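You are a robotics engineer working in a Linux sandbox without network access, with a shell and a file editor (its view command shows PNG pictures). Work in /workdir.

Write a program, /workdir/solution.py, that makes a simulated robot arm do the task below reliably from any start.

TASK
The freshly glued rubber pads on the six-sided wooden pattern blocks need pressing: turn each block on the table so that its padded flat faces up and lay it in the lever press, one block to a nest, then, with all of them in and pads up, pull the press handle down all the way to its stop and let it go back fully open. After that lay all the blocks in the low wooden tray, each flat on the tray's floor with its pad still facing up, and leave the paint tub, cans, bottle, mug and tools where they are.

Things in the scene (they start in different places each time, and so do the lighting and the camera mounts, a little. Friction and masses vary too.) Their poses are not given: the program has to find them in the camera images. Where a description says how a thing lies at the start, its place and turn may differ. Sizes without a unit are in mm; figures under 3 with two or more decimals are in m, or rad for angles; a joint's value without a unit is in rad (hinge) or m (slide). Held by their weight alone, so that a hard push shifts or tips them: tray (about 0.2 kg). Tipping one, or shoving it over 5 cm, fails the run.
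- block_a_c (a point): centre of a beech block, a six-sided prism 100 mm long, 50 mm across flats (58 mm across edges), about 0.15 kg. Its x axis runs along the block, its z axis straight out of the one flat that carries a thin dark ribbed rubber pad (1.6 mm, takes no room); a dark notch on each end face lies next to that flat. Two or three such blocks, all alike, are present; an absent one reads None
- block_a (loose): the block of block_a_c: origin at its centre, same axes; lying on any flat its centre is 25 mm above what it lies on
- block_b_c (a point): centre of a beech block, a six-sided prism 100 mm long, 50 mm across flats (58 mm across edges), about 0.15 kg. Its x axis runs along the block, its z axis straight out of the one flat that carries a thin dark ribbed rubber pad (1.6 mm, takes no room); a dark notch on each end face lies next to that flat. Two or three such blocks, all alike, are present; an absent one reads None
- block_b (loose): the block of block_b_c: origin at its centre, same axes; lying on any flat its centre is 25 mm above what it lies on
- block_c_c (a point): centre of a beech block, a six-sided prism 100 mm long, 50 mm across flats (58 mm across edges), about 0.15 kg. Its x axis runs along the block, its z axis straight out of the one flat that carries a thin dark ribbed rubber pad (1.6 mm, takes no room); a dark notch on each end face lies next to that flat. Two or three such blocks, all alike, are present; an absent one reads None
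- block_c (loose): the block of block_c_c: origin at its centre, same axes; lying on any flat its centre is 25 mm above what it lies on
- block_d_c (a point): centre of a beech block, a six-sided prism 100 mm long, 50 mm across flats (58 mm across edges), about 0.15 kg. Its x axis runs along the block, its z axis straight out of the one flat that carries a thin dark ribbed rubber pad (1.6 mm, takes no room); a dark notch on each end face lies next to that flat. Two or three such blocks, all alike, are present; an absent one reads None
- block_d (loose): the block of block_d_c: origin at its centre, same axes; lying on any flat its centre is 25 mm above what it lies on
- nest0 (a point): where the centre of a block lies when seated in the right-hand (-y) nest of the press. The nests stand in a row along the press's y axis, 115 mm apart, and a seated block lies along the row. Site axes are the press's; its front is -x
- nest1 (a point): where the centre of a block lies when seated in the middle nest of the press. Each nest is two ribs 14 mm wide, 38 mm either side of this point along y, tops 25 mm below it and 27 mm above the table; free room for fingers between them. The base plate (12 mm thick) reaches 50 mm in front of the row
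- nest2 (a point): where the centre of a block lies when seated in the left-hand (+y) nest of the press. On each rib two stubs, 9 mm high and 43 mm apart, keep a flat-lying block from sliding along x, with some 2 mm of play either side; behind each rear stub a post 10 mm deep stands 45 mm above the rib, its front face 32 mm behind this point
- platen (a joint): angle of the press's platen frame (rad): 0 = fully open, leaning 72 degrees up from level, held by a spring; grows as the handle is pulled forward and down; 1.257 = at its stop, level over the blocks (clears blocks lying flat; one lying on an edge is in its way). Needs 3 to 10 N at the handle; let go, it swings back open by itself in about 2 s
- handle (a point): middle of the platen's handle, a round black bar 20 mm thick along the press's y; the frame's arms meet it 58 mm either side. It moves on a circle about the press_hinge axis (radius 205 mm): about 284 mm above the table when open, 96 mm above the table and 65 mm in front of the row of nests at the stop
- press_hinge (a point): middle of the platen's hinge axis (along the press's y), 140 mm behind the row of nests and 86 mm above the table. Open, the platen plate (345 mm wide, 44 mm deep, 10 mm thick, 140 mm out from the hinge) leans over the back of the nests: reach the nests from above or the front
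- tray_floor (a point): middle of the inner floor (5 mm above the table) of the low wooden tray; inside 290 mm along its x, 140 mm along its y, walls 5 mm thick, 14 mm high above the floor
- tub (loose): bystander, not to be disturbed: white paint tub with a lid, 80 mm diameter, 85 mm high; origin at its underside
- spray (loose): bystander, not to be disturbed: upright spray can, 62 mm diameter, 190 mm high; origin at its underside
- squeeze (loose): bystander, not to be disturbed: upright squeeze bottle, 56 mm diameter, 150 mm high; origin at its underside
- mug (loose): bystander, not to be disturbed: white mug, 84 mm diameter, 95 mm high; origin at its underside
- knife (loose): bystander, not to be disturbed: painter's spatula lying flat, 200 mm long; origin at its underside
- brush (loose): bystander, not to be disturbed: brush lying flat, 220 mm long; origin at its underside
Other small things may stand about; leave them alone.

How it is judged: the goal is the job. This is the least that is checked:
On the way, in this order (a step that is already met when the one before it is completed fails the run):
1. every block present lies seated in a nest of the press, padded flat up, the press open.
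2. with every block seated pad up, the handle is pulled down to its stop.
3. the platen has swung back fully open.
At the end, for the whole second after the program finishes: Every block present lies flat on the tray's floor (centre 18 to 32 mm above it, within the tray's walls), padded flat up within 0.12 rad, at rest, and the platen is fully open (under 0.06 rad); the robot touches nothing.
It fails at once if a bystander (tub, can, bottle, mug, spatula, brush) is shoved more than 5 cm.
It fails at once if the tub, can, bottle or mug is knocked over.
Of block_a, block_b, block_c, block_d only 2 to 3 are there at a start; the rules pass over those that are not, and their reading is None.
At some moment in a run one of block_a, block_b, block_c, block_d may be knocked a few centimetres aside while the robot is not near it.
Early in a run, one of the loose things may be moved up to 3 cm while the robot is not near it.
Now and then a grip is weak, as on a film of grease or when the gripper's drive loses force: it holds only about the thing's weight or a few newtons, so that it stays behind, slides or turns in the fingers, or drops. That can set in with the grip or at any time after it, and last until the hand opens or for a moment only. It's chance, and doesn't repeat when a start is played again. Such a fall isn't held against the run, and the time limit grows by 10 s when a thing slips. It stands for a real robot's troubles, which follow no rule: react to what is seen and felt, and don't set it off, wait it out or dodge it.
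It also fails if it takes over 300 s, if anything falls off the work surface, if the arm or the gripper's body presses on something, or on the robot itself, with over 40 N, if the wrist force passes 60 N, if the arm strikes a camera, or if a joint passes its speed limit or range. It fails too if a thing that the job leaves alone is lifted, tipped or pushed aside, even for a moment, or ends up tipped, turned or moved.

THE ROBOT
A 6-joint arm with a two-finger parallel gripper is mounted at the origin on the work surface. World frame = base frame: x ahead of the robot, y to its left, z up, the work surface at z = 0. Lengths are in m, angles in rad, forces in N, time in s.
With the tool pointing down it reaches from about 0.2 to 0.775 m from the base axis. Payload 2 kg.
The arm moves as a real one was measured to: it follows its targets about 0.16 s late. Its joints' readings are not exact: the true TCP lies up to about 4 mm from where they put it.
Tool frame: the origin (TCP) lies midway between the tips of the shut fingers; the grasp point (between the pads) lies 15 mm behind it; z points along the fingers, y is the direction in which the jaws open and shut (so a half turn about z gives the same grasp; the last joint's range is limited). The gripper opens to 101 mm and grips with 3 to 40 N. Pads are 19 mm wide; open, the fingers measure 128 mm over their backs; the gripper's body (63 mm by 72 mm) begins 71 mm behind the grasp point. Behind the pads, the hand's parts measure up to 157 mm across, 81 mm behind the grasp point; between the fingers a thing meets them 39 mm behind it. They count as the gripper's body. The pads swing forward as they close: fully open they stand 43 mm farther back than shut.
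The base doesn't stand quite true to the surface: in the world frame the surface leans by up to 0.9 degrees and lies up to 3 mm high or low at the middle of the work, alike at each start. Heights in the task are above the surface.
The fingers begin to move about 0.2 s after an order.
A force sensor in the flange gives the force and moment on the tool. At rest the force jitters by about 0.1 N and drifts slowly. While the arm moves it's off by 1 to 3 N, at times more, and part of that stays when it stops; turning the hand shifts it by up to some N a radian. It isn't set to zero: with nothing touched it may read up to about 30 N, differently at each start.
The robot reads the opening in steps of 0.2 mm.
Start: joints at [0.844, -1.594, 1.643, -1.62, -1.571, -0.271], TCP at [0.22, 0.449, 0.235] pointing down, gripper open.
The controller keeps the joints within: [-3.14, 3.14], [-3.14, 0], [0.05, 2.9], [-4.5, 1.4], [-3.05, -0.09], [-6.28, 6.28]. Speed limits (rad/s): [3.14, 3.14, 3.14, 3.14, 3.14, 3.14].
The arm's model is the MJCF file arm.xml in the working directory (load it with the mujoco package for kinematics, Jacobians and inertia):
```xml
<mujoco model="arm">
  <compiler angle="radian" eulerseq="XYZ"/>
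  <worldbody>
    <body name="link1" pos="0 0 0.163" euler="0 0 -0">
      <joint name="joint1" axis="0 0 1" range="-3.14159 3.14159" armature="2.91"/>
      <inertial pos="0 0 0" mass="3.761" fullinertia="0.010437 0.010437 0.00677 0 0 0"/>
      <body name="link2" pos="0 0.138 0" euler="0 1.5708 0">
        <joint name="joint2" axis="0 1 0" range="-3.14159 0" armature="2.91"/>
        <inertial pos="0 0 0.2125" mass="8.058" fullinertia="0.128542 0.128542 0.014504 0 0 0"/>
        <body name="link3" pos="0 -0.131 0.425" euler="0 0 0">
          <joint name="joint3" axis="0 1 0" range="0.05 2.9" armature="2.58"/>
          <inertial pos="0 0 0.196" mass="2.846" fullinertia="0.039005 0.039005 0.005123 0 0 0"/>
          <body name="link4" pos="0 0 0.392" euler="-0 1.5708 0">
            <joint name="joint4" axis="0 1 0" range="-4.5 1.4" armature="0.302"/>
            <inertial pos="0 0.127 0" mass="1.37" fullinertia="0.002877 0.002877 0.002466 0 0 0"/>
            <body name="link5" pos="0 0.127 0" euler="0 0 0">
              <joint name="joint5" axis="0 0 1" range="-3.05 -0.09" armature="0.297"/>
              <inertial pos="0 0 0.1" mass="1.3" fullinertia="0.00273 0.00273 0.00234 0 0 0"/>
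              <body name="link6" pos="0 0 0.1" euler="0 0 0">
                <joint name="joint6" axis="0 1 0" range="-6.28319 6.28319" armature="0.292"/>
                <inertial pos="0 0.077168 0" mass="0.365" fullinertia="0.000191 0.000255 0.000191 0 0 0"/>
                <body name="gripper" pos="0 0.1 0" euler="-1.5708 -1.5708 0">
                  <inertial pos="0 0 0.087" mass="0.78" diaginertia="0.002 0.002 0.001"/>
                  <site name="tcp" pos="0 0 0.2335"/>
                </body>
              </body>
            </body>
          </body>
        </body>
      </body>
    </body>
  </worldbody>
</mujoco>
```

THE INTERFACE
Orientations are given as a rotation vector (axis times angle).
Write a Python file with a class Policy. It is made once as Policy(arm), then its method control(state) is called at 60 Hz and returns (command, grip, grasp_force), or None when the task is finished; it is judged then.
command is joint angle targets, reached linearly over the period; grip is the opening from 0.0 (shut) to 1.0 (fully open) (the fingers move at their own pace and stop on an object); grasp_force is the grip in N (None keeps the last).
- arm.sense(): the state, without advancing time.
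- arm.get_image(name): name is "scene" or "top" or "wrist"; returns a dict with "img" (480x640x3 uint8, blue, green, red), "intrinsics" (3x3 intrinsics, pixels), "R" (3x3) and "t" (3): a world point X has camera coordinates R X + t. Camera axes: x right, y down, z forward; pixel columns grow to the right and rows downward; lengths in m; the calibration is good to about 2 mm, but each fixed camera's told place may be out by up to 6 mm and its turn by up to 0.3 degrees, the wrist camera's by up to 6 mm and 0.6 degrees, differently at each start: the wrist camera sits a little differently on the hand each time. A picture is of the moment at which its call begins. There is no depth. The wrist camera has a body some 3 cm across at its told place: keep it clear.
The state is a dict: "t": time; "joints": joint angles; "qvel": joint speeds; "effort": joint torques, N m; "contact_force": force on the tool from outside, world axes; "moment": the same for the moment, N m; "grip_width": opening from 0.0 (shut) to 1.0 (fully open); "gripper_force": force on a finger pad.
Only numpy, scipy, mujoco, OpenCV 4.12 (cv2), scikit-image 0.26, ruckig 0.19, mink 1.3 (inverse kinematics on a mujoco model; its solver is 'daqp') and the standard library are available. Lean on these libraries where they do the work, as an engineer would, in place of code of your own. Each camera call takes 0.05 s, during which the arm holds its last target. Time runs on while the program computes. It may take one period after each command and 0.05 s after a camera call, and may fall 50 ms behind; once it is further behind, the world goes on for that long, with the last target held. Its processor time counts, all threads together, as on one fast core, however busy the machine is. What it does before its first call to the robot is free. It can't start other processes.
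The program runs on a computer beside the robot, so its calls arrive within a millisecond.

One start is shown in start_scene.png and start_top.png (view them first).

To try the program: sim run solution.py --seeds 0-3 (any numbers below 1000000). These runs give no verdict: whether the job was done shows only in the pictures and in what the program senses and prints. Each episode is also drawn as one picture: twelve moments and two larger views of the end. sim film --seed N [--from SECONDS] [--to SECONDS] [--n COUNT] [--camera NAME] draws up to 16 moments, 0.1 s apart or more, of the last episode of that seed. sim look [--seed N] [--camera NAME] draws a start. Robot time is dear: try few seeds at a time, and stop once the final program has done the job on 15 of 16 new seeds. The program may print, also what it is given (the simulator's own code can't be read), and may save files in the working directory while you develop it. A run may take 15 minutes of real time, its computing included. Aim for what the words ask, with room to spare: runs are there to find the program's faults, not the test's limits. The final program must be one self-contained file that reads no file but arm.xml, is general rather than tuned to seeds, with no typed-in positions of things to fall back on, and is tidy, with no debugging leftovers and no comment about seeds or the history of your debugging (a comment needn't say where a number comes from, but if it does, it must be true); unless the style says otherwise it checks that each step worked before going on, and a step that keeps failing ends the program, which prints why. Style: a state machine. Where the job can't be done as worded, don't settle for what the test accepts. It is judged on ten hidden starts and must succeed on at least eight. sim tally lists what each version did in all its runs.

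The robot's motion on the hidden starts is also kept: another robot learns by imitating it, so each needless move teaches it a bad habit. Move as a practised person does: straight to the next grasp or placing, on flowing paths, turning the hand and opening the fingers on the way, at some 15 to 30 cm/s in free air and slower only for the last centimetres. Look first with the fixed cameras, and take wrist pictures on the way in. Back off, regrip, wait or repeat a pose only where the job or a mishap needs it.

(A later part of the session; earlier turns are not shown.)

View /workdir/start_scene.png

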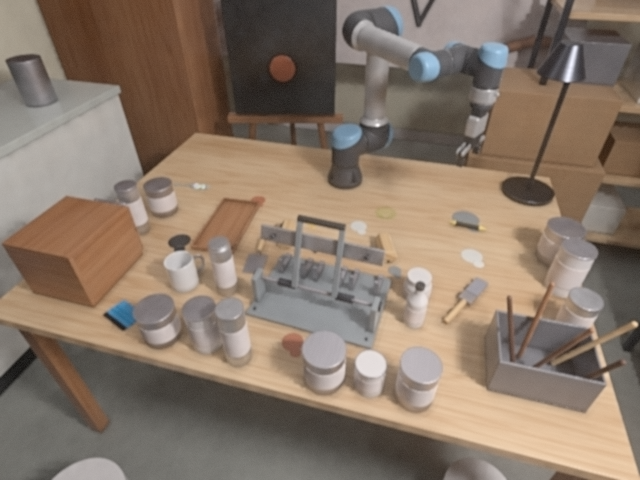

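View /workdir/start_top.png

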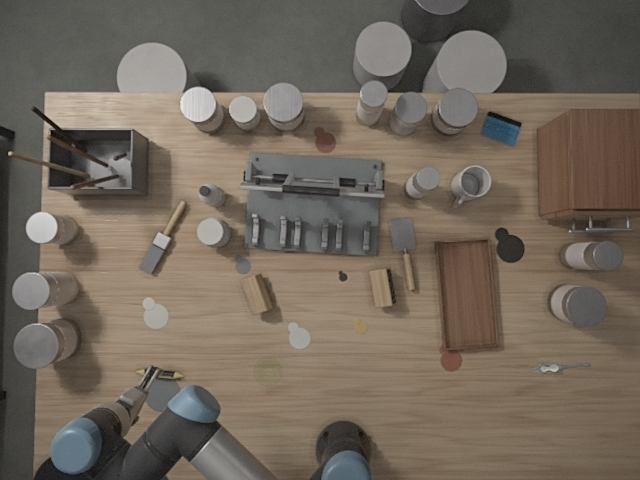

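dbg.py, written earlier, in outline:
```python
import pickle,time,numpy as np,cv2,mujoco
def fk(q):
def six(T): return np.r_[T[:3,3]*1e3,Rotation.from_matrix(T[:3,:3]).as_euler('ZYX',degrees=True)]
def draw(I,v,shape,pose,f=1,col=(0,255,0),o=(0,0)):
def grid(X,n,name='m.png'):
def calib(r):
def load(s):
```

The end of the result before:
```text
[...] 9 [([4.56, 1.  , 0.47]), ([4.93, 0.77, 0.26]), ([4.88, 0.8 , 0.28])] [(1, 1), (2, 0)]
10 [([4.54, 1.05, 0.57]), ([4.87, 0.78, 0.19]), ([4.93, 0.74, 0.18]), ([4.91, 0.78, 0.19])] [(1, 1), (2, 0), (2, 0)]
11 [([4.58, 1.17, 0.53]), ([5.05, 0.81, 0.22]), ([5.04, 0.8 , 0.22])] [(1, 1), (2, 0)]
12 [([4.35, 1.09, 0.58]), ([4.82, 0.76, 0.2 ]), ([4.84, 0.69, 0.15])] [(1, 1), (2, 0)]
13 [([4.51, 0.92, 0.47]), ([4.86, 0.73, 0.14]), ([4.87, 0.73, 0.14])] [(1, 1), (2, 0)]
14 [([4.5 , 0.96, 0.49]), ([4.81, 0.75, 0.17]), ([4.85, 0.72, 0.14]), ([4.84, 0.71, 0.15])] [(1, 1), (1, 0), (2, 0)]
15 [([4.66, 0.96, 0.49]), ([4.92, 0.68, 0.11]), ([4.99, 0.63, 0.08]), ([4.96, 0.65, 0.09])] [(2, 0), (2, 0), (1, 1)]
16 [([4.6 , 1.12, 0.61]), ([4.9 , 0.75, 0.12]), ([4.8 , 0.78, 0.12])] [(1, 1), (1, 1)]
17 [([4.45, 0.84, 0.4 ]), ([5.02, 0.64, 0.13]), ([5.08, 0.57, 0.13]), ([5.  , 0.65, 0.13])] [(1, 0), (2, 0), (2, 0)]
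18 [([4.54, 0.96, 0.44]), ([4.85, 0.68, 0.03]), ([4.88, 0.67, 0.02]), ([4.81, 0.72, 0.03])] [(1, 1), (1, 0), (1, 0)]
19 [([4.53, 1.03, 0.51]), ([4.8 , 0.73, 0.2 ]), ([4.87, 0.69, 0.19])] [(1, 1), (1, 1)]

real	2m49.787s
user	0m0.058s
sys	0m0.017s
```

```bash
cd /workdir; cat > lg.sh <<'E'
awk -v a=$2 -v b=$3 '$1>=a && $1<=b' d/run$1.txt | tr -s ' ' | tr -d "'" | cut -c1-210
E
sh lg.sh 5 0 33; echo; sh lg.sh 5 50 58; echo; sh lg.sh 4 48 54; echo; sh lg.sh 6 60 81; grep -h h_block d/run[46].txt | cut -c1-40; grep -E ' (REACH|SWING) ' d/run[46].txt | tr -s ' '
```

```text
 0.00 e_block #2 0 True [0.60/1.0, 0.67/1.0] [410.2 406.5 23.5 163.7 -0.1 60.1] d [ 1.6 -3.1 -1.5] -2.00 None 12ms
 1.01 REACH 0 hand [220.1 449. 244.3 63.9 0. -0. ] F [ 0.1 0.1 -0. ] w101.0 sq0 to [410.2 406.5 23.5 -16.3 0.1 -30.1] 78.00 0.36 None
 1.93 e_block #3 0 True [0.61/1.0] [410. 405.6 23.4 163.6 -0. 59.9] d [-0.2 -0.9 -0.2] -2.00 None 8ms
 1.93 e_block #3 1 True [0.57/1.0, L0.96] [405.8 108.5 24. 173.9 -0.1 -60.2] d [-2.5 6.3 -1. ] -0.23 None 8ms
 2.59 e_block #4 0 True [0.44/0.9, 0.54/0.8, L0.96] [403.2 404.9 27.3 163.7 0.4 61.7] d [-6.7 -0.7 3.9] -2.00 None 16ms
 3.04 GRASP 0 hand [405.2 405.7 28.5 -16.4 -0.2 -31.3] F [-0.3 0.3 -0.4] w78.1 sq0
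 3.56 CARRY 0 hand [404.1 406.4 29.1 -16.3 -0.5 -31.5] F [ 3. 6.8 10.3] w50.1 sq23
 5.12 re_held #7 0 True [0.48/0.5, 0.49/0.5, 0.61/0.5, 0.64/0.5, 0.65/0.5, 0.39/0.6] [521.4 265.3 114.4 118.5 1.6 24.8] d [ 1.3 -2.6 -7.6] -2.00 None 28ms
 5.12 fixture #7 F False [0.65/0.1] [610. 37.7 0.1 -2.2 -0. -0. ] d [0. 0. 0.] 8ms
 5.71 re_held #8 0 True [0.66/0.5] [593.1 160.6 106.3 90.2 -0. 1.8] d [-0.2 -0.1 0.4] -2.00 None 4ms
 5.71 fixture #8 F True [0.54/0.3] [612.1 37.3 3.6 -2.2 -2. 0.8] d [ 2.1 -0.4 3.4] 8ms
 5.71 SET_DOWN 0 hand [589.3 163. 115.2 -89.7 1. 28. ] F [-0.8 -0.5 1.5] w49.9 sq25 to [610.3 154. 65.8 -91.9 1.8 31.8] 78.00 0.86 nest
 7.38 RELEASE 0 hand [610.7 153.9 58.4 -91.9 1.8 31.9] F [1.4 0. 4. ] w49.9 sq25
 7.72 e_block #9 0 True [0.67/0.6, 0.72/0.6] [614. 150. 54.2 87.9 0.1 0. ] d [-1. -1.5 4.5] -2.00 nest 12ms
 7.79 REACH 1 hand [610.7 153.9 58.3 -91.9 1.8 31.9] F [-0.9 -0.1 1.9] w76.0 sq0 to [405.8 108.5 24. -6.1 0.1 30.2] 78.00 0.38 None
 9.53 e_block #11 1 True [0.48/0.8, 0.47/0.8, L0.95] [408. 105. 24.7 174.4 0. 179.7] d [ 2.2 -3.5 0.7] -1.49 None 12ms
 10.66 e_block #12 1 True [0.39/0.9, 0.48/0.9, L0.51] [ 407.7 101.9 22.9 174.5 0.4 -176.3] d [-0.3 -3. -1.8] -2.00 None 12ms
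 11.22 GRASP 1 hand [407.6 102.6 23.6 -5.5 -0.3 -33.1] F [ 0.2 -0.1 -0.3] w78.1 sq0
 11.74 CARRY 1 hand [408.9 102.7 25.3 -5.4 -0.6 -33.7] F [ 4.6 -1. 7.3] w50.5 sq23
 11.74 SET_DOWN 1 hand [408.9 102.7 25.3 -5.4 -0.6 -33.7] F [ 4.6 -1. 7.3] w50.5 sq23 to [408.7 100.6 25. -5.5 -0.2 30. ] 78.00 2.00 None
 13.88 RELEASE 1 hand [408.5 99.8 24.2 -5.4 -0.2 30. ] F [-2.9 -2. 7.8] w50.3 sq25
 14.22 e_block #15 1 True [0.50/0.6, 0.61/0.6] [405.9 101.2 17.5 174.4 1.2 119.3] d [-1.5 0.1 -4.5] -2.00 None 12ms
 14.29 SWING 1 hand [408.5 99.8 24.2 -5.4 -0.2 30. ] F [-0.1 -0.6 2.4] w76.2 sq0 to [405.9 101.2 17.5 -5.6 -1.2 -29.3] 78.00 1.00 None
 15.43 e_block #16 1 True [0.53/0.6, L0.76] [405.7 96.7 18.2 174.5 0.1 119.9] d [-0.2 -4.4 0.7] -2.00 None 8ms
 15.82 !! the hand met something
 15.82 RECOVER 1 hand [405.8 98.7 18. -5.5 -0.4 -28.6] F [-6.1 12.2 17.7] w78.1 sq9
 17.66 SEARCH 1 hand [408.7 139.7 159.6 -5.5 -0.4 -28.6] F [-0.3 0.2 -0.2] w78.1 sq0
 17.66 h_block #17 1 True [0.70/1.0, L0.96] [408.9 101.2 26. 174.1 -0.2 119.7] d [3.3 4.5 7.8] -0.20 None 67ms
 17.66 REACH 1 hand [408.7 139.7 159.6 -5.5 -0.4 -28.6] F [0. 0. 0.] w78.1 sq0 to [408.9 101.2 26. -5.9 0.2 -29.7] 78.00 1.00 None
 18.16 e_block #18 1 True [0.67/1.0] [409.1 101.4 26.4 174. -0.1 119.7] d [0.1 0.1 0.4] -0.20 None 8ms
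 18.56 e_block #19 1 True [0.59/0.9, 0.51/0.9, L0.88] [407.6 100.5 25.7 174.3 -0. 120.2] d [-1.4 -0.9 -0.7] -1.70 None 12ms
 19.69 e_block #20 1 True [0.60/0.9] [408. 97.2 22.5 174. -0.1 120.2] d [ 0.4 -3.2 -3.2] -1.32 None 6ms
 20.09 GRASP 1 hand [407.9 99.5 27.7 -5.9 0.1 -30.2] F [-0.3 -0.6 -0.3] w78.1 sq0
 20.61 CARRY 1 hand [408.5 96.7 23.4 -5.9 -0. -30.3] F [-1.2 -2.7 12.6] w49.7 sq22
 20.61 SET_DOWN 1 hand [408.5 96.7 23.4 -5.9 -0. -30.3] F [-1.2 -2.7 12.6] w49.7 sq22 to [408.5 96.9 23. -6. -0.1 30. ] 78.00 1.00 None
 22.69 RELEASE 1 hand [408.4 96.1 22.1 -6. -0.1 30. ] F [ 0.6 -0.6 5.1] w49.7 sq25
 23.04 e_block #23 1 True [0.78/0.6, 0.73/0.6] [406.1 95.9 22. 173.3 0.1 59.9] d [-1.8 -0.5 0.4] -2.00 None 12ms
 23.11 SWING 1 hand [408.5 96.1 22.1 -6. -0.1 30. ] F [ 0.1 -0.5 2. ] w75.8 sq0 to [406.1 95.9 22. -6.7 -0.1 -29.9] 78.00 0.00 None
 24.24 e_block #24 1 True [0.50/0.6, L0.97] [406.4 91. 22.8 173.4 0.1 59.9] d [ 0.3 -4.9 0.8] -2.00 None 8ms
 24.64 GRASP 1 hand [406.2 92.6 22.3 -6.6 -0.1 -28.8] F [ 0.1 0.3 -0.7] w78.1 sq0
 25.16 CARRY 1 hand [406.4 91. 23. -6.6 -0.1 -29.9] F [-1.7 0.8 4.1] w49.7 sq23
 25.64 !! the block slipped out of the fingers
 25.64 RECOVER 1 hand [407.3 99. 49.8 -6.6 -0.1 -29.9] F [ 1. -0.6 0.3] w41.3 sq0
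 27.29 SEARCH 1 hand [411. 131.5 159.6 -6.6 -0.1 -29.8] F [-0.1 -0.4 0.5] w69.1 sq0
 27.29 h_block #27 1 True [0.35/1.0, 0.54/1.0, L0.98] [410.6 86.6 20.8 172.9 -0.2 59.9] d [ 3.3 -12.4 -28.8] -1.70 None 72ms
 27.29 REACH 1 hand [411. 131.5 159.6 -6.6 -0.1 -29.8] F [0. 0. 0.] w69.1 sq0 to [410.6 86.6 20.8 -7.1 0.2 -29.9] 78.00 0.00 None
 27.44 e_block #28 1 True [0.50/1.0, L0.98] [406.7 87.2 20.9 173.7 0.1 60. ] d [-3.9 0.6 0. ] -2.00 None 4ms
 28.12 e_block #29 1 True [0.36/0.9, 0.44/0.9, L0.98] [410.4 83.2 20.7 172.4 -1.6 67.7] d [ 3.7 -4. -0.1] -2.00 None 8ms
 28.62 !! the hand met something
 28.62 RECOVER 1 hand [408.3 85.6 22. -7. 0.8 -33.6] F [-11.8 13. 29.6] w78.1 sq15
 30.46 SEARCH 1 hand [414.2 132.1 159.6 -7. 0.8 -33.6] F [ 0.4 0.2 -0.1] w78.1 sq0
 30.46 h_block #30 1 True [0.45/1.0, 0.53/1.0, L0.98] [406.8 88.3 23.1 173.1 0.4 59.7] d [-3.6 5.1 2.4] -2.00 None 80ms
 30.46 REACH 1 hand [414.2 132.1 159.6 -7. 0.8 -33.6] F [0. 0. 0.] w78.1 sq0 to [406.8 88.3 23.1 -6.9 -0.4 -29.7] 78.00 0.00 None
 30.61 e_block #31 1 True [0.53/1.0, L0.98] [406.9 88.1 23. 172.9 0.1 59.9] d [ 0. -0.2 -0.1] -2.00 None 8ms
 31.27 e_block #32 1 True [0.39/0.9, 0.47/0.9, L0.97] [410.5 82.9 20.1 172.1 -1.8 67.6] d [ 3.6 -5.2 -2.9] -2.00 None 12ms
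 31.79 !! the hand met something
 31.79 RECOVER 1 hand [408.6 85.6 22.5 -7.6 0.9 -34. ] F [-5.4 10. 17.4] w78.1 sq10

 51.16 re_held #49 1 True [0.61/0.5] [ 545.9 -190.4 124.2 85.6 0. -0.1] d [-0.2 0.4 -0.3] -2.00 None 4ms
 51.16 fixture #49 F True [0.69/0.3] [ 466.7 -324.8 -3.6 -5.3 0.1 1.1] d [ 7.2 -4.8 -3.5] 8ms
 51.88 re_held #50 1 True [0.60/0.5] [ 535.8 -330.7 96.2 84.5 -0.8 0. ] d [ 0. -0.1 -0.4] -2.00 None 4ms
 51.88 fixture #50 F True [0.62/0.3] [ 468.2 -325. -6.6 -5.4 -0.1 1. ] d [ 1.5 -0.2 -3. ] 8ms
 51.88 SET_DOWN 1 hand [ 535.9 -331. 97. -95.2 1.1 29.8] F [-0. 0.2 -0.3] w49.5 sq26 to [ 557.8 -334.4 24.3 -95.1 1.4 30. ] 78.00 0.05 tray
 52.48 RELEASE 1 hand [ 556.1 -334.1 28.4 -95.1 1.4 29.9] F [-1.7 2.7 5.3] w49.5 sq26
 52.83 e_block #51 1 True [0.58/0.6, 0.63/0.6, L0.60] [ 557.8 -333.8 27.4 85. 0.1 0. ] d [ 1.9 -0.1 -0.3] -2.00 tray 12ms
 52.89 REACH 0 hand [ 556.1 -334.1 28.4 -95.1 1.4 29.9] F [-0.4 -0.2 3. ] w75.6 sq0 to [614. 150. 54.2 -92.1 -0.1 30. ] 78.00 0.17 None
 55.46 e_block #53 0 False [0.56/0.7, L0.00] [614. 150. 54.2 87.9 0.1 0. ] d [0. 0. 0.] -2.00 nest 8ms
 55.46 h_block #53 0 True [0.49/0.6, 0.39/0.7, 0.53/0.6, L0.00, 0.61/0.5, 0.49/0.6, L0.68, 0.59/0.6] [579.1 131.4 50.6 91. -8.5 27.5] d [-34.9 -18.6 -3.6] -0.20 None 184ms
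 56.02 e_block #54 0 True [0.44/0.9, 0.61/0.9] [581.8 135.7 52.7 90.2 -11. 82. ] d [2.7 4.4 2. ] 0.00 None 11ms
 56.93 e_block #55 0 False [0.40/0.9, 0.45/0.9] [581.8 135.7 52.7 90.2 -11. 82. ] d [0. 0. 0.] 0.00 None 10ms
 57.22 !! the hand met something
 57.22 RECOVER 0 hand [580.9 134.2 66.8 -89.8 10.9 8. ] F [-6.7 -4. 24.9] w78.1 sq16

 48.89 re_held #50 2 True [0.56/0.5] [ 475.1 -225. 124. 86.4 0.2 0. ] d [ 0. -0.1 -0.5] -2.00 None 8ms
 48.89 fixture #50 F True [0.52/0.2] [ 404.3 -317.8 -3.8 -3.4 -0.3 0.8] d [ 0.9 0.3 -0.1] 3ms
 49.61 re_held #51 2 True [0.58/0.5] [ 385.4 -315.7 95.9 86.5 0.2 0.2] d [ 0.1 0.1 -0.4] -2.00 None 4ms
 49.61 fixture #51 F True [0.72/0.6] [ 404.6 -317.3 -5.1 -3.2 0.4 1. ] d [ 0.3 0.5 -1.3] 8ms
 49.61 SET_DOWN 2 hand [ 385.1 -315.6 96.9 -93.2 0.1 29.8] F [ 0.2 -0.5 -0.2] w49.5 sq25 to [ 404.8 -317.4 26. -92.9 0.4 29.1] 78.00 0.31 tray
 50.38 RELEASE 2 hand [ 403.7 -317.2 26.8 -92.9 0.4 29.1] F [-1.8 4.3 5.3] w49.5 sq26
 50.73 e_block #52 2 False [0.51/0.6, 0.56/0.6, L0.00] [ 404. -317.2 25.7 86.8 -0.1 0.8] d [0. 0. 0.] -2.00 None 8ms
 50.73 h_block #52 2 False [0.73/0.6, 0.59/0.6, 0.46/0.5, 0.55/0.5, 0.61/0.6, 0.51/0.6, 0.46/0.5, 0.54/0.5] [ 404. -317.2 25.7 86.8 -0.1 0.8] d [0. 0. 0.] -2.00 None 447ms
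 51.20 !! the block is not where it was laid
 51.20 RECOVER 2 hand [ 403.7 -317.2 26.8 -92.9 0.4 29.1] F [0. 0.3 1.7] w78.1 sq0
 53.03 SEARCH 2 hand [ 365.1 -315.8 159.7 -92.9 0.4 29.1] F [-0.4 0.2 0.6] w78.1 sq0
 53.03 h_block #53 2 True [0.23/0.4, 0.35/0.5, 0.39/0.5, 0.30/0.5, 0.23/0.6, 0.28/0.6, 0.31/0.6, 0.37/0.6] [ 400.4 -318. 34.9 87.8 -0.7 4.9] d [-3.5 -0.8 9.1] -0.46 None 290ms
 53.03 REACH 2 hand [ 365.1 -315.8 159.7 -92.9 0.4 29.1] F [0. 0. 0.] w78.1 sq0 to [ 400.4 -318. 34.9 -92.2 0.7 25.1] 78.00 0.16 None
 53.77 e_block #54 2 False [0.48/1.0, 0.57/1.0, 0.70/1.0, 0.46/1.0, L0.00] [ 400.4 -318. 34.9 87.8 -0.7 4.9] d [0. 0. 0.] -0.46 None 23ms
 53.77 h_block #54 2 True [0.41/0.5, 0.48/0.6, 0.36/0.6, 0.58/0.6, 0.53/0.5, 0.47/0.6, 0.40/0.6, 0.57/0.5] [ 397.3 -311.2 22. 90.9 -11.1 18.9] d [ -3.1 6.7 -12.9] -0.03 None 174ms

 60.45 re_held #60 1 True [0.41/0.5, 0.33/0.5, 0.34/0.5, 0.42/0.5, 0.33/0.5, 0.33/0.5] [ 501.8 -343.8 94.3 88.3 -0. -0. ] d [ 0.1 0.1 -0.3] -2.00 None 30ms
 60.45 fixture #60 F True [0.69/0.3] [ 432.9 -339.7 -3.2 -1.5 -0.2 0.9] d [0.9 3.9 1.9] 4ms
 60.45 SET_DOWN 1 hand [ 501.8 -344.1 94.9 -91.5 0.1 30.1] F [-0.3 0.2 -0.1] w49.5 sq26 to [ 522.8 -342.8 27.7 -91.3 0.9 30.2] 78.00 0.04 tray
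 61.25 RELEASE 1 hand [ 521.8 -342.7 27.8 -91.3 0.9 30.2] F [-1.1 1.9 5.1] w49.5 sq26
 61.60 e_block #61 1 True [0.68/0.6, 0.66/0.6] [ 521.7 -342.5 26.4 88.7 0.3 -0. ] d [-0.1 -0.1 -0.8] -2.00 tray 12ms
 61.68 REACH 0 hand [ 521.8 -342.7 27.8 -91.3 0.9 30.2] F [-1. -0.1 2.6] w77.3 sq0 to [595.5 -61.7 52.5 -90.5 -0. 29.9] 78.00 0.16 None
 63.55 e_block #63 0 True [0.61/0.8] [594.9 -61.9 52.8 89.2 0.1 0. ] d [-0.5 -0.2 0.3] -2.00 nest 4ms
 64.10 e_block #64 0 True [0.58/0.9, L0.99] [595.1 -61.7 52.7 89.1 0.1 0. ] d [ 0.2 0.2 -0.2] -2.00 nest 8ms
 64.50 GRASP 0 hand [593.7 -61.7 56.7 -90.9 -0.1 29.9] F [-0.5 0.1 -0.4] w78.1 sq0
 64.52 h_block #65 1 True [0.47/1.0, 0.41/1.0, 0.58/1.0, 0.36/1.0, 0.49/1.0, 0.48/1.0, L0.37, 0.53/1.0] [ 524.9 -342.7 32.9 89.7 -6.1 3.2] d [ 3.1 -0.3 6.5] -2.00 None 196ms
 64.52 h_block #65 2 True [0.64/1.0, 0.63/1.0, L0.00, 0.67/1.0, L0.00, 0.72/1.0, 0.65/1.0, L0.00] [601.1 168.1 51.9 -90.8 -4.9 -7.7] d [ 1.3 -0.8 -7.1] -2.00 None 140ms
 65.05 CARRY 0 hand [595.5 -61.7 53.2 -90.9 -0.1 30.1] F [-0.7 0.4 4. ] w49.5 sq25
 66.48 re_held #67 0 True [0.64/0.5] [ 481. -222.9 124. 88.6 0.2 0.1] d [ 0.1 0.2 -0.4] -2.00 None 4ms
 66.48 fixture #67 F True [0.60/0.3] [ 431. -343.7 -3.8 -1.5 0.1 0.9] d [-2. -4. -0.7] 8ms
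 67.20 re_held #68 0 True [0.59/0.5] [ 421.7 -342.1 94.3 88.4 0. 0.2] d [-0.1 0.2 -0.3] -2.00 None 4ms
 67.20 fixture #68 F True [0.70/0.5] [ 431.4 -339.2 -3.1 -1.5 -0.6 1.1] d [0.4 4.5 0.8] 8ms
 67.20 SET_DOWN 0 hand [ 421.5 -342.5 95.2 -91.4 0.2 29.8] F [0.6 0.3 0.2] w49.5 sq26 to [ 440.9 -340. 27.9 -91.3 0.4 30.4] 78.00 0.30 tray
 68.12 RELEASE 0 hand [ 440.2 -339.9 25.9 -91.3 0.4 30.4] F [-1.1 2.8 6.4] w49.5 sq26
 68.47 e_block #69 0 True [0.65/0.6, 0.69/0.6] [ 440.3 -339.7 24.7 88.6 0.3 -0.1] d [-0.1 -0.3 -0.2] -2.00 tray 12ms
 68.47 e_block #69 1 True [0.37/0.7, 0.57/0.7, L0.92] [ 523. -337.1 23.4 93.1 -4. 4.7] d [-1.9 5.7 -9.5] -2.00 None 12ms
 68.55 REACH 2 hand [ 440.2 -339.9 25.9 -91.3 0.4 30.4] F [-0. 0.1 3. ] w77.3 sq0 to [601.1 168.1 51.9 -90.8 -4.9 22.3] 78.00 0.15 None
 71.30 e_block #71 2 True [0.53/0.7, 0.59/0.8, L0.98] [600.4 170. 53.8 -91.3 -0.1 0.1] d [-0.7 2. 1.9] -2.00 None 12ms
 71.98 e_block #72 2 True [0.49/0.9, L0.93] [600.3 169.7 53.9 -90.2 -0. -0. ] d [-0.1 -0.3 0.1] -2.00 None 8ms
 72.38 GRASP 2 hand [599.1 169.8 57.7 -90.5 -0.1 30. ] F [-0.2 0.2 -0.5] w78.1 sq0
 72.40 h_block #73 0 True [0.53/1.0, L0.40, 0.58/1.0, L0.31, 0.55/1.0, 0.52/1.0, L0.37, 0.62/1.0] [ 443.3 -340.2 33.5 89.2 -4.3 7.2] d [ 3. -0.5 8.7] -2.00 None 172ms
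 72.91 CARRY 2 hand [601.2 169.7 55.1 -90.2 -0. 30.2] F [ 2.3 -0.3 5.6] w49.7 sq24
 75.19 re_held #75 2 True [0.66/0.5] [ 392. -213.1 124.9 -91.8 -0.6 -0. ] d [-1. 0.2 0.7] -2.00 None 4ms
 75.19 fixture #75 F True [0.66/0.4] [ 430.9 -343. -6.3 -1.5 -0.3 1.1] d [-0.5 -3.8 -3.2] 8ms
 75.92 re_held #76 2 True [0.48/0.5, 0.38/0.4, 0.61/0.4, 0.57/0.5, 0.46/0.5, 0.32/0.3] [ 343.6 -335.5 93.5 -88. 7.4 -0.2] d [ 2.5 4.6 -0.8] -2.00 None 24ms
 75.92 fixture #76 F True [0.75/0.6] [ 430. -338.5 -6.3 -1.5 -0.2 1.3] d [-0.8 4.5 0. ] 8ms
 75.92 SET_DOWN 2 hand [ 341.8 -340.3 94.1 -91. 0.6 29.6] F [ 0.4 0.4 -0. ] w49.5 sq26 to [ 358.2 -341.3 25.4 -94.5 -6.6 29.8] 78.00 0.53 tray
 76.84 RELEASE 2 hand [ 357.1 -341. 27.5 -94.5 -6.5 29.8] F [ 0.1 -1.3 4.5] w49.5 sq26
 77.19 e_block #77 2 True [0.39/0.5, 0.65/0.7] [ 360. -343.1 15.1 -94.7 4.4 -0.3] d [ 0.8 -6.6 -11.2] -2.00 None 11ms
 77.28 !! the block does not lie well in the tray
 77.28 REACH 0 hand [ 357.1 -341. 27.5 -94.5 -6.5 29.8] F [-0.6 -0.3 1.4] w77.3 sq0 to [ 443.3 -340.2 33.5 -90.8 4.3 22.8] 78.00 0.27 None
 78.13 e_block #78 0 True [0.37/0.8, 0.73/0.8] [ 441.4 -338.5 21.9 89.6 -1.7 -0.7] d [ -1.9 1.7 -11.6] -2.00 tray 12ms
 78.22 REACH 2 hand [ 346.2 -336. 117.9 -93.9 -4.8 28.7] F [ 0.8 -1. 0.9] w78.1 sq0 to [ 360. -343.1 15.1 -94.7 4.4 29.7] 78.00 0.98 None
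 78.69 e_block #79 2 True [0.50/0.9, 0.69/0.9] [ 354.8 -342.4 24.7 -96. -0.4 0.1] d [-5.2 0.7 9.6] -2.00 tray 12ms
 78.78 REACH 1 hand [ 399.2 -343.1 125. -91.7 3.5 24.5] F [-0.1 0.2 -0.6] w78.1 sq0 to [ 522.1 -321.1 24.5 -86.9 4. -34.7] 69.00 1.22 None
 79.84 e_block #80 1 True [0.58/0.9, 0.59/0.9, L0.95] [ 521.2 -341.9 25.1 88.8 0. -0.1] d [-1.8 -4.8 1.8] -2.00 tray 12ms
 79.92 FINISH 1 hand [ 476.9 -331.6 125.3 -89.8 4.4 -12.1] F [ 3.5 0.2 -0.4] w78.1 sq0
 80.61 !! done: 3 blocks pressed and in the tray
 50.73     h_block #52 2 False ['0.73/0.
 53.03     h_block #53 2 True ['0.23/0.4
 53.77     h_block #54 2 True ['0.41/0.5
 57.46     h_block #59 0 True ['0.41/1.0
 57.46     h_block #59 2 True ['0.41/1.0
 25.59     h_block #28 2 False ['0.44/1.
 29.25     h_block #32 2 True ['0.49/1.0
 33.82     h_block #36 1 True ['0.64/1.0
 40.44     h_block #42 2 False ['0.28/0.
 41.21     h_block #43 2 True ['0.24/1.0
 42.95     h_block #45 1 True ['0.50/1.0
 44.48     h_block #47 1 True ['0.46/0.8
 64.52     h_block #65 1 True ['0.47/1.0
 64.52     h_block #65 2 True ['0.64/1.0
 72.40     h_block #73 0 True ['0.53/1.0
d/run4.txt: 0.97 REACH 1 hand [220.1 449. 244.3 63.9 0. -0. ] F [-0.1 0. 0.3] w101.0 sq0 to [450.2 221.5 25.8 0.4 -0. -30.1] 78.00 1.28 None
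d/run4.txt: 6.19 SWING 1 hand [447.5 247.6 25.3 0.3 0. 30. ] F [-0.1 -0.1 2.1] w77.3 sq0 to [448. 246.6 26.2 0.5 0. -30.2] 78.00 0.00 None
d/run4.txt: 11.57 REACH 0 hand [613.3 95. 54.9 -92.2 3. 31.9] F [-0.6 0.3 2.7] w77.3 sq0 to [403. 123.7 27.1 9.9 0.1 30. ] 78.00 0.45 None
d/run4.txt: 18.21 REACH 2 hand [604.2 -21.6 54.9 85.7 0.4 -31.8] F [-0.4 -0.3 1.7] w77.3 sq0 to [491. 480.6 31.2 -3. -0.1 34.6] 78.00 1.39 None
d/run4.txt: 24.39 SWING 2 hand [495.1 456.1 34.2 -2.7 -0. 30. ] F [-0.3 -0.1 2. ] w77.3 sq0 to [495.9 455.6 34. -3. 0.1 -29.9] 78.00 0.00 None
d/run4.txt: 38.48 REACH 0 hand [686.9 -26.1 287.8 -93.5 0.6 8.5] F [-0.2 0.2 -0.3] w72.4 sq0 to [604.8 -20.8 54.3 -94.5 0. 30.2] 78.00 0.17 None
d/run4.txt: 44.58 REACH 2 hand [ 492.2 -322.6 27.2 -93.6 0.2 30.4] F [-0.5 0.5 2. ] w77.3 sq0 to [ 597.1 -134.9 53. -94.5 -0.2 30.1] 78.00 0.17 None
d/run4.txt: 53.03 REACH 2 hand [ 365.1 -315.8 159.7 -92.9 0.4 29.1] F [0. 0. 0.] w78.1 sq0 to [ 400.4 -318. 34.9 -92.2 0.7 25.1] 78.00 0.16 None
d/run4.txt: 54.39 REACH 1 hand [ 395.1 -344.1 129.1 -92.3 0.2 3.5] F [ 1.8 -1.2 0.2] w78.1 sq0 to [612.5 95.6 55.2 -93.8 -0.1 30.2] 78.00 0.17 None
d/run4.txt: 62.27 REACH 0 hand [ 317.2 -311.2 25.8 -92.9 0.1 30.2] F [-0.4 0.6 2.5] w77.3 sq0 to [ 488. -325.2 24.2 -93. 0.1 -30.1] 78.00 0.22 None
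d/run6.txt: 1.07 REACH 2 hand [220.1 449. 244.3 63.9 0. -0. ] F [-0.1 -0.2 0.1] w101.0 sq0 to [407.3 244.1 23.1 18. 0. -30. ] 78.00 0.21 None
d/run6.txt: 7.31 REACH 1 hand [600.5 168.4 55.1 -90. 2.3 31.6] F [ 0. -0.3 1.5] w77.5 sq0 to [423.2 125.7 27.3 12.2 -0.1 30.1] 78.00 2.45 None
d/run6.txt: 13.18 SWING 1 hand [421.9 127. 28.2 12.7 0. -30. ] F [ 0. -0.3 2. ] w77.3 sq0 to [422.2 126.8 27.8 12.8 -0.1 30. ] 78.00 1.00 None
d/run6.txt: 17.59 SWING 1 hand [421.9 128. 29.7 12.8 0. -30. ] F [-0.1 0.2 2.5] w77.3 sq0 to [421.3 127.9 29.1 12.8 0.2 30. ] 78.00 0.00 None
d/run6.txt: 22.94 REACH 0 hand [596.5 54. 56.6 89.1 -0.5 -31.7] F [-0.4 0.2 2.2] w77.3 sq0 to [503.3 427.5 28.3 -13. -0.1 29.9] 78.00 2.45 None
d/run6.txt: 27.70 SWING 0 hand [503.3 384.7 29.9 -13.8 -0. 30. ] F [-0. -0. 2.4] w77.3 sq0 to [504.4 383. 31. -13.6 -0.1 -29.9] 78.00 1.01 None
d/run6.txt: 32.27 SWING 0 hand [503.9 381. 30. -13.8 -0. 30. ] F [-0.1 0.2 2.6] w77.3 sq0 to [503.9 379.5 31.9 -13.7 -0.1 -29.9] 78.00 0.00 None
d/run6.txt: 38.77 REACH 2 hand [595.3 -61.5 52.7 -90.6 1.6 31.9] F [-0.3 -0.1 2.8] w77.3 sq0 to [586.3 230. 55.9 -93. -21.8 42.8] 78.00 1.39 None
d/run6.txt: 46.85 REACH 1 hand [598.8 170.3 58.4 -91. 0.3 32.1] F [-0.4 -0.3 1.8] w77.3 sq0 to [594.2 60.4 68.4 -92.9 -6. 24.7] 78.00 0.17 None
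d/run6.txt: 55.37 REACH 1 hand [677.9 50.6 316.7 -90.8 0.7 8.7] F [-0. 0.1 0.6] w78.1 sq0 to [597.7 56.9 56.1 -90.5 0.4 30.7] 78.00 0.15 None
d/run6.txt: 61.68 REACH 0 hand [ 521.8 -342.7 27.8 -91.3 0.9 30.2] F [-1. -0.1 2.6] w77.3 sq0 to [595.5 -61.7 52.5 -90.5 -0. 29.9] 78.00 0.16 None
d/run6.txt: 68.55 REACH 2 hand [ 440.2 -339.9 25.9 -91.3 0.4 30.4] F [-0. 0.1 3. ] w77.3 sq0 to [601.1 168.1 51.9 -90.8 -4.9 22.3] 78.00 0.15 None
d/run6.txt: 77.28 REACH 0 hand [ 357.1 -341. 27.5 -94.5 -6.5 29.8] F [-0.6 -0.3 1.4] w77.3 sq0 to [ 443.3 -340.2 33.5 -90.8 4.3 22.8] 78.00 0.27 None
d/run6.txt: 78.22 REACH 2 hand [ 346.2 -336. 117.9 -93.9 -4.8 28.7] F [ 0.8 -1. 0.9] w78.1 sq0 to [ 360. -343.1 15.1 -94.7 4.4 29.7] 78.00 0.98 None
d/run6.txt: 78.78 REACH 1 hand [ 399.2 -343.1 125. -91.7 3.5 24.5] F [-0.1 0.2 -0.6] w78.1 sq0 to [ 522.1 -321.1 24.5 -86.9 4. -34.7] 69.00 1.22 None
```

```bash
cd /workdir; cat > show2.py <<'E'
from dbg import *
import sys
X=[];C={}
for a in sys.argv[1:]:
    s,k=a.split(':')
    if s not in C:C[s]=load(s)[1]
    p=C[s][int(k)];v=view(p);F=[f for f in p['fits'] if 'BLOCK' in f[0]];n,pose=F[0][:2];o=np.clip(v.project(pose[:3,3])-(90,105),0,(460,270)).astype(int)
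    I=cv2.resize(v.img[o[1]:o[1]+210,o[0]:o[0]+180],None,fx=2.5,fy=2.5,interpolation=2);J=I.copy();draw(I,v,globals()[n],pose,2.5,o=o);cv2.putText(I,a,(5,20),0,.6,(0,255,255),2);X+=[I,J]
grid(X,4)
E
python3 show2.py 5:4 5:12 5:29 5:53 4:52 6:76
```

View /workdir/m.png

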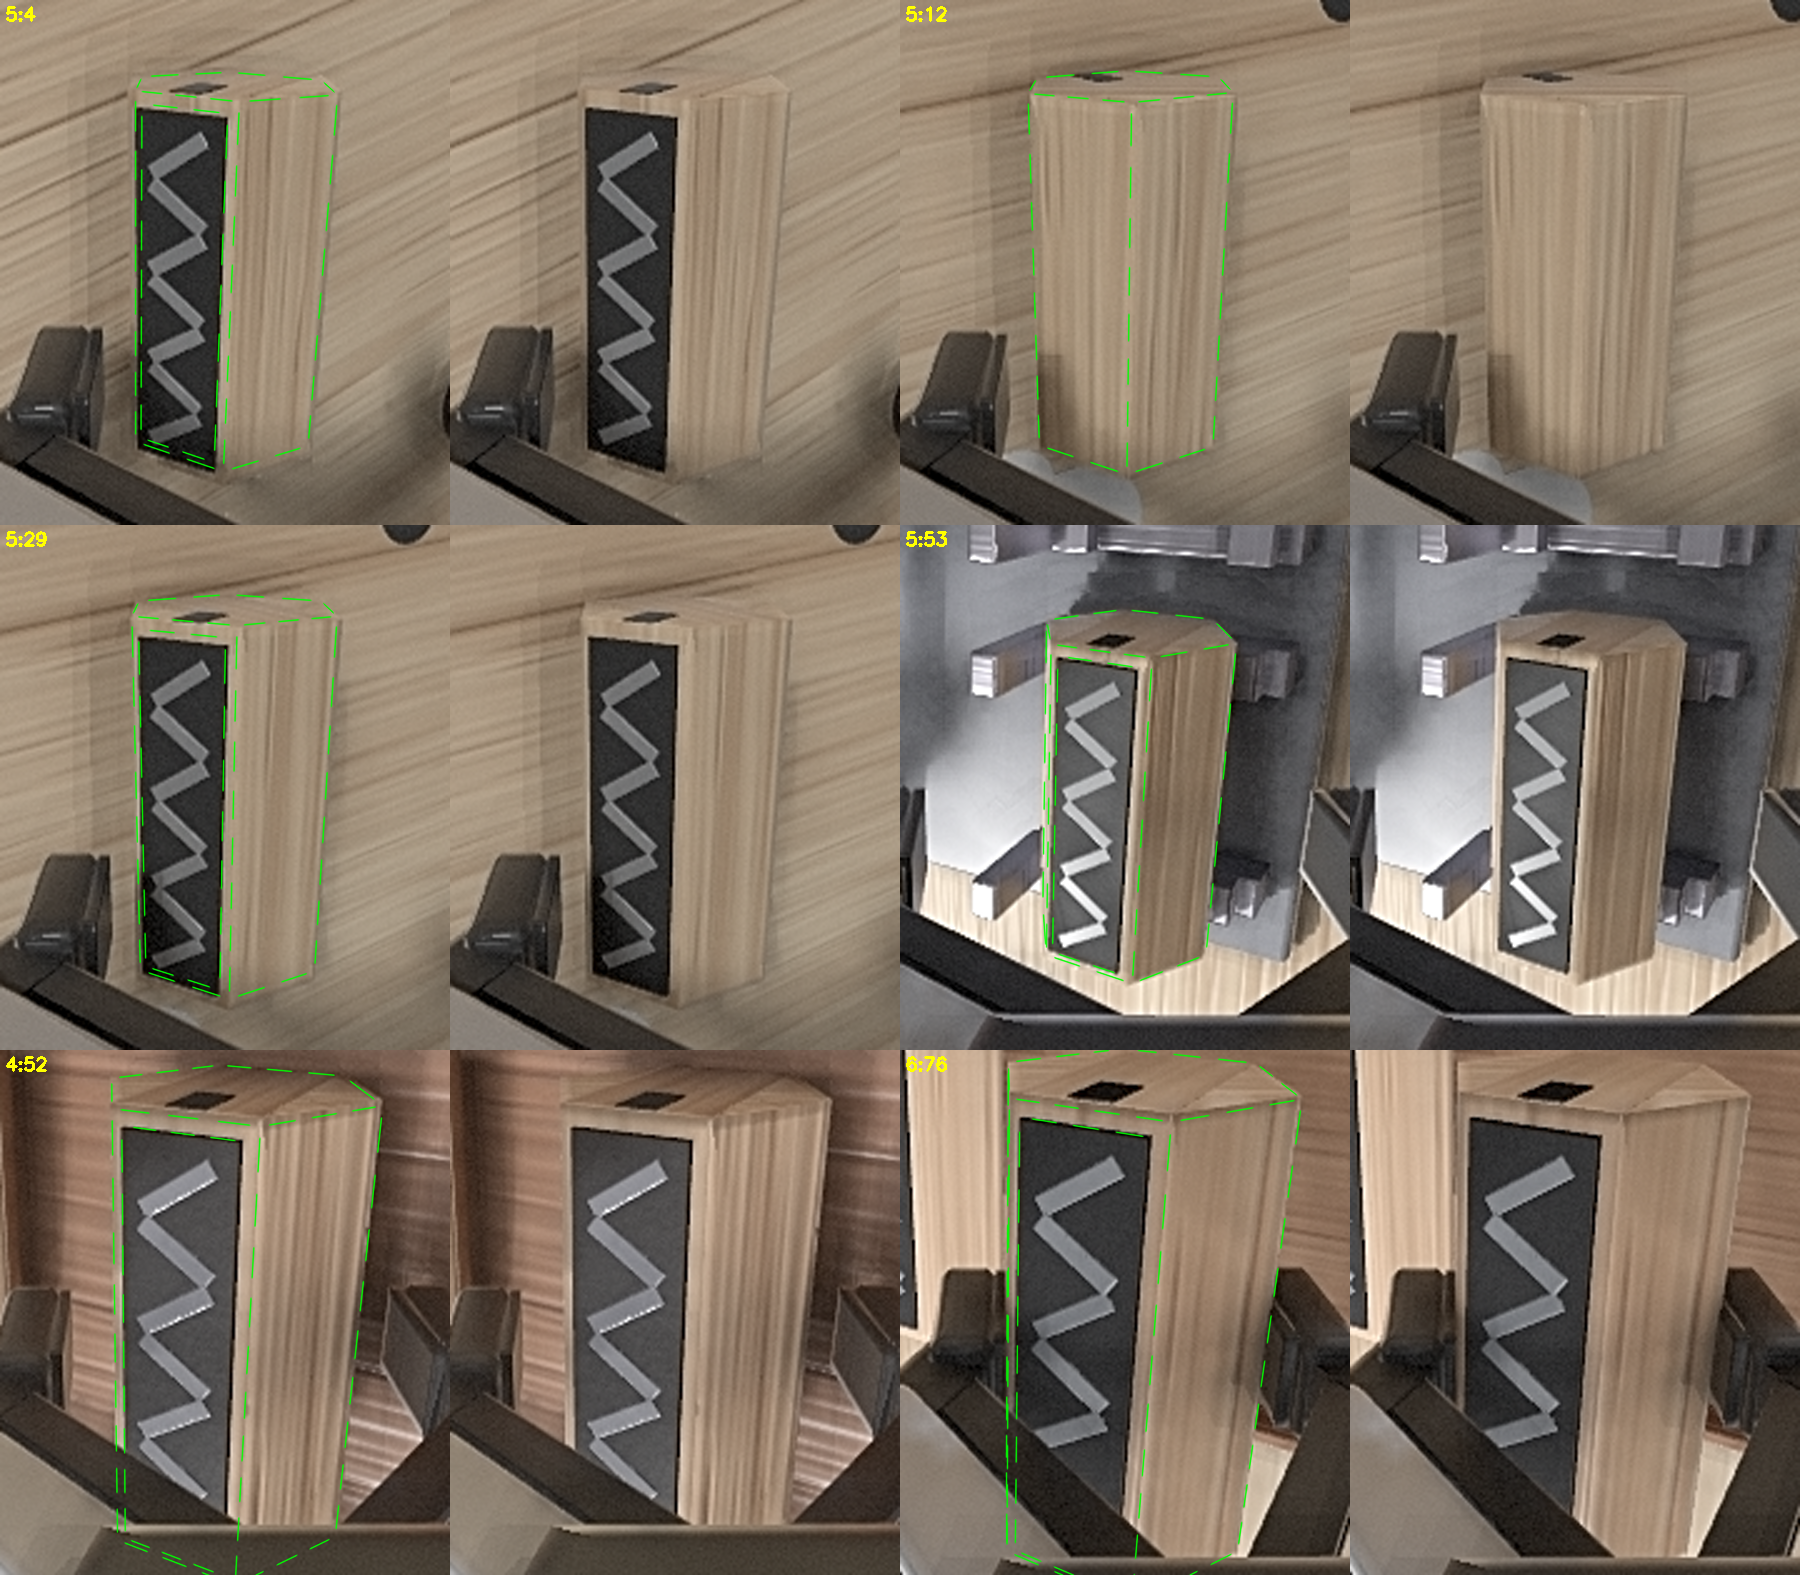

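```bash
cd /workdir; cat > t6.py <<'E'
from dbg import *
X=[]
def handof(p,c0):
    v=View(p['p']);return v.pose@c0
r=pickle.load(open('d/start2.pkl','rb'))[2];C0=inverse(View(r[2]).pose)@fk(r[1]['joints'])@frame(-HOLD*UP)
for s in (4,5,6):
    TR,P=load(s);p=P[2];v=view(p);print(s,six(inverse(View(p['p']).pose)@v.pose))
    for k in (2,3):
        p=P[k];v=view(p);H=handof(p,C0);f=fit_edges(v,OPEN_HAND,H,[.004]*3+[.005]*3,v.hidden*0,v.pose);print('  ',f.score,six(inverse(H)@f.pose))
    p=P[2];v=view(p);I=cv2.resize(v.img[250:450,150:620],None,fx=3,fy=3,interpolation=2);draw(I,v,OPEN_HAND,handof(p,C0),3,o=np.array((150,250)));X.append(I)
    if s==5:
      for k in(4,29,12,16,20,24):
        p=P[k];v=view(p);n,pose,sc,pr,sp,ax=p['fits'][0];print(k,six(pr),'->',six(pose),sc)
        for sp in((.004,.004,.004,.006,.006,.04),(.008,.008,.008,.006,.006,.04),(.004,.004,.004,.03,.03,.04)):
            f=fit_edges(v,globals()[n],pr,sp,None,ax);print('      ',six(f.pose),f.score)
    if s!=5:
      p=P[52 if s==4 else 64];v=view(p);pose=p['fits'][0][1];g=np.array([[(x,y,26.6) for x in np.arange(1410)*.08-56.4] for y in np.arange(600)*.08-24])*MM
      I=cv2.remap(v.img,v.project(transform(pose,g)).astype('f4'),None,cv2.INTER_CUBIC)
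      for x in range(-54,55,6):
        for y in range(-16,17,4):cv2.circle(I,(round((x+56.4)/.08),round((y+24)/.08)),1+(x==0)+(y==0),(0,255,0),-1)
      X[-1]=I
grid(X,1)
E
python3 t6.py
```

View /workdir/m.png

```text
4 [ 0.05  0.7  -2.71  0.33 -0.04 -0.46]
   0.868279329483476 [ 0.21  0.02  0.06 -0.05  0.16 -0.01]
   0.7584653639799557 [ 0.32  0.19 -0.01 -0.19  0.2  -0.1 ]
5 [ 0.8   3.96  0.33 -0.06 -0.84 -0.1 ]
   0.8751526600808335 [-0.01  0.18 -0.   -0.1  -0.   -0.13]
   0.7976853110090196 [ 0.21  0.25 -0.4  -0.12 -0.07 -0.27]
4 [409.97 405.64  23.37 163.64   0.    60.  ] -> [405.46 402.73  22.91 162.98  -0.05  59.88] 0.44412423445123306
       [402.14 403.63  23.25 163.65   0.04  59.96] 0.5040500554724793
       [401.47 402.83  21.46 163.48   0.11  59.91] 0.5270537559385298
       [406.64 402.28  22.22 163.87   1.04  58.96] 0.4724458187994247
29 [406.69  87.17  20.85 173.68   0.    60.  ] -> [406.03  86.04  21.24 173.55   0.07  59.84] 0.3637488357679566
       [409.32  82.79  17.6  172.55  -0.11  59.95] 0.4551394159899785
       [400.45  85.    16.91 173.53  -0.02  60.04] 0.36373931979042395
       [409.75  84.31  19.13 172.42  -0.74  58.83] 0.4075119873239285
12 [ 407.97  104.96   24.65  174.36    0.   -180.  ] -> [ 407.79  103.23   23.67  174.71   -0.02 -179.96] 0.393099615281295
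       [ 407.53  102.62   22.68  174.69   -0.02 -179.96] 0.405134952979551
       [ 407.42  102.34   22.22  174.69   -0.02 -179.96] 0.4070179849626599
       [ 407.64  102.5    22.85  174.66    0.07 -178.64] 0.40493790062384155
16 [405.91 101.17  17.5  174.37   0.   120.  ] -> [405.66  96.72  18.24 174.46   0.12 119.89] 0.5291292930651811
       [406.43  97.68  22.12 174.49   0.09 120.17] 0.5415790856258742
       [406.84  98.48  23.84 174.63   0.02 120.12] 0.5153102150748069
       [406.59  97.64  22.68 174.41   0.47 121.14] 0.5575962807358184
20 [407.62 100.49  25.69 174.26  -0.   120.  ] -> [408.01  97.25  22.45 174.04  -0.07 120.21] 0.6019059219799242
       [408.01  96.25  20.72 174.04  -0.05 120.17] 0.6656263311738426
       [407.93  95.99  20.26 174.05  -0.04 120.17] 0.6692631139612858
       [407.58  96.24  21.17 173.59  -0.96 121.23] 0.6979733603242588
24 [406.14  95.9   22.01 173.3    0.    60.  ] -> [406.42  90.96  22.84 173.37   0.14  59.85] 0.4950947405008965
       [406.51  91.11  23.17 173.33   0.14  59.85] 0.4976495539821504
       [406.5   91.09  23.13 173.35   0.13  59.86] 0.49979804884685175
       [406.52  91.1   22.83 173.6    0.41  59.15] 0.4929803194341598
6 [-2.91 -1.78  6.15  0.2   0.3  -0.05]
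   0.8120148975348424 [ 0.04 -0.07  0.03  0.02  0.03  0.05]
   0.7605363773417636 [ 0.14  0.01 -0.09 -0.04  0.03 -0.01]
```

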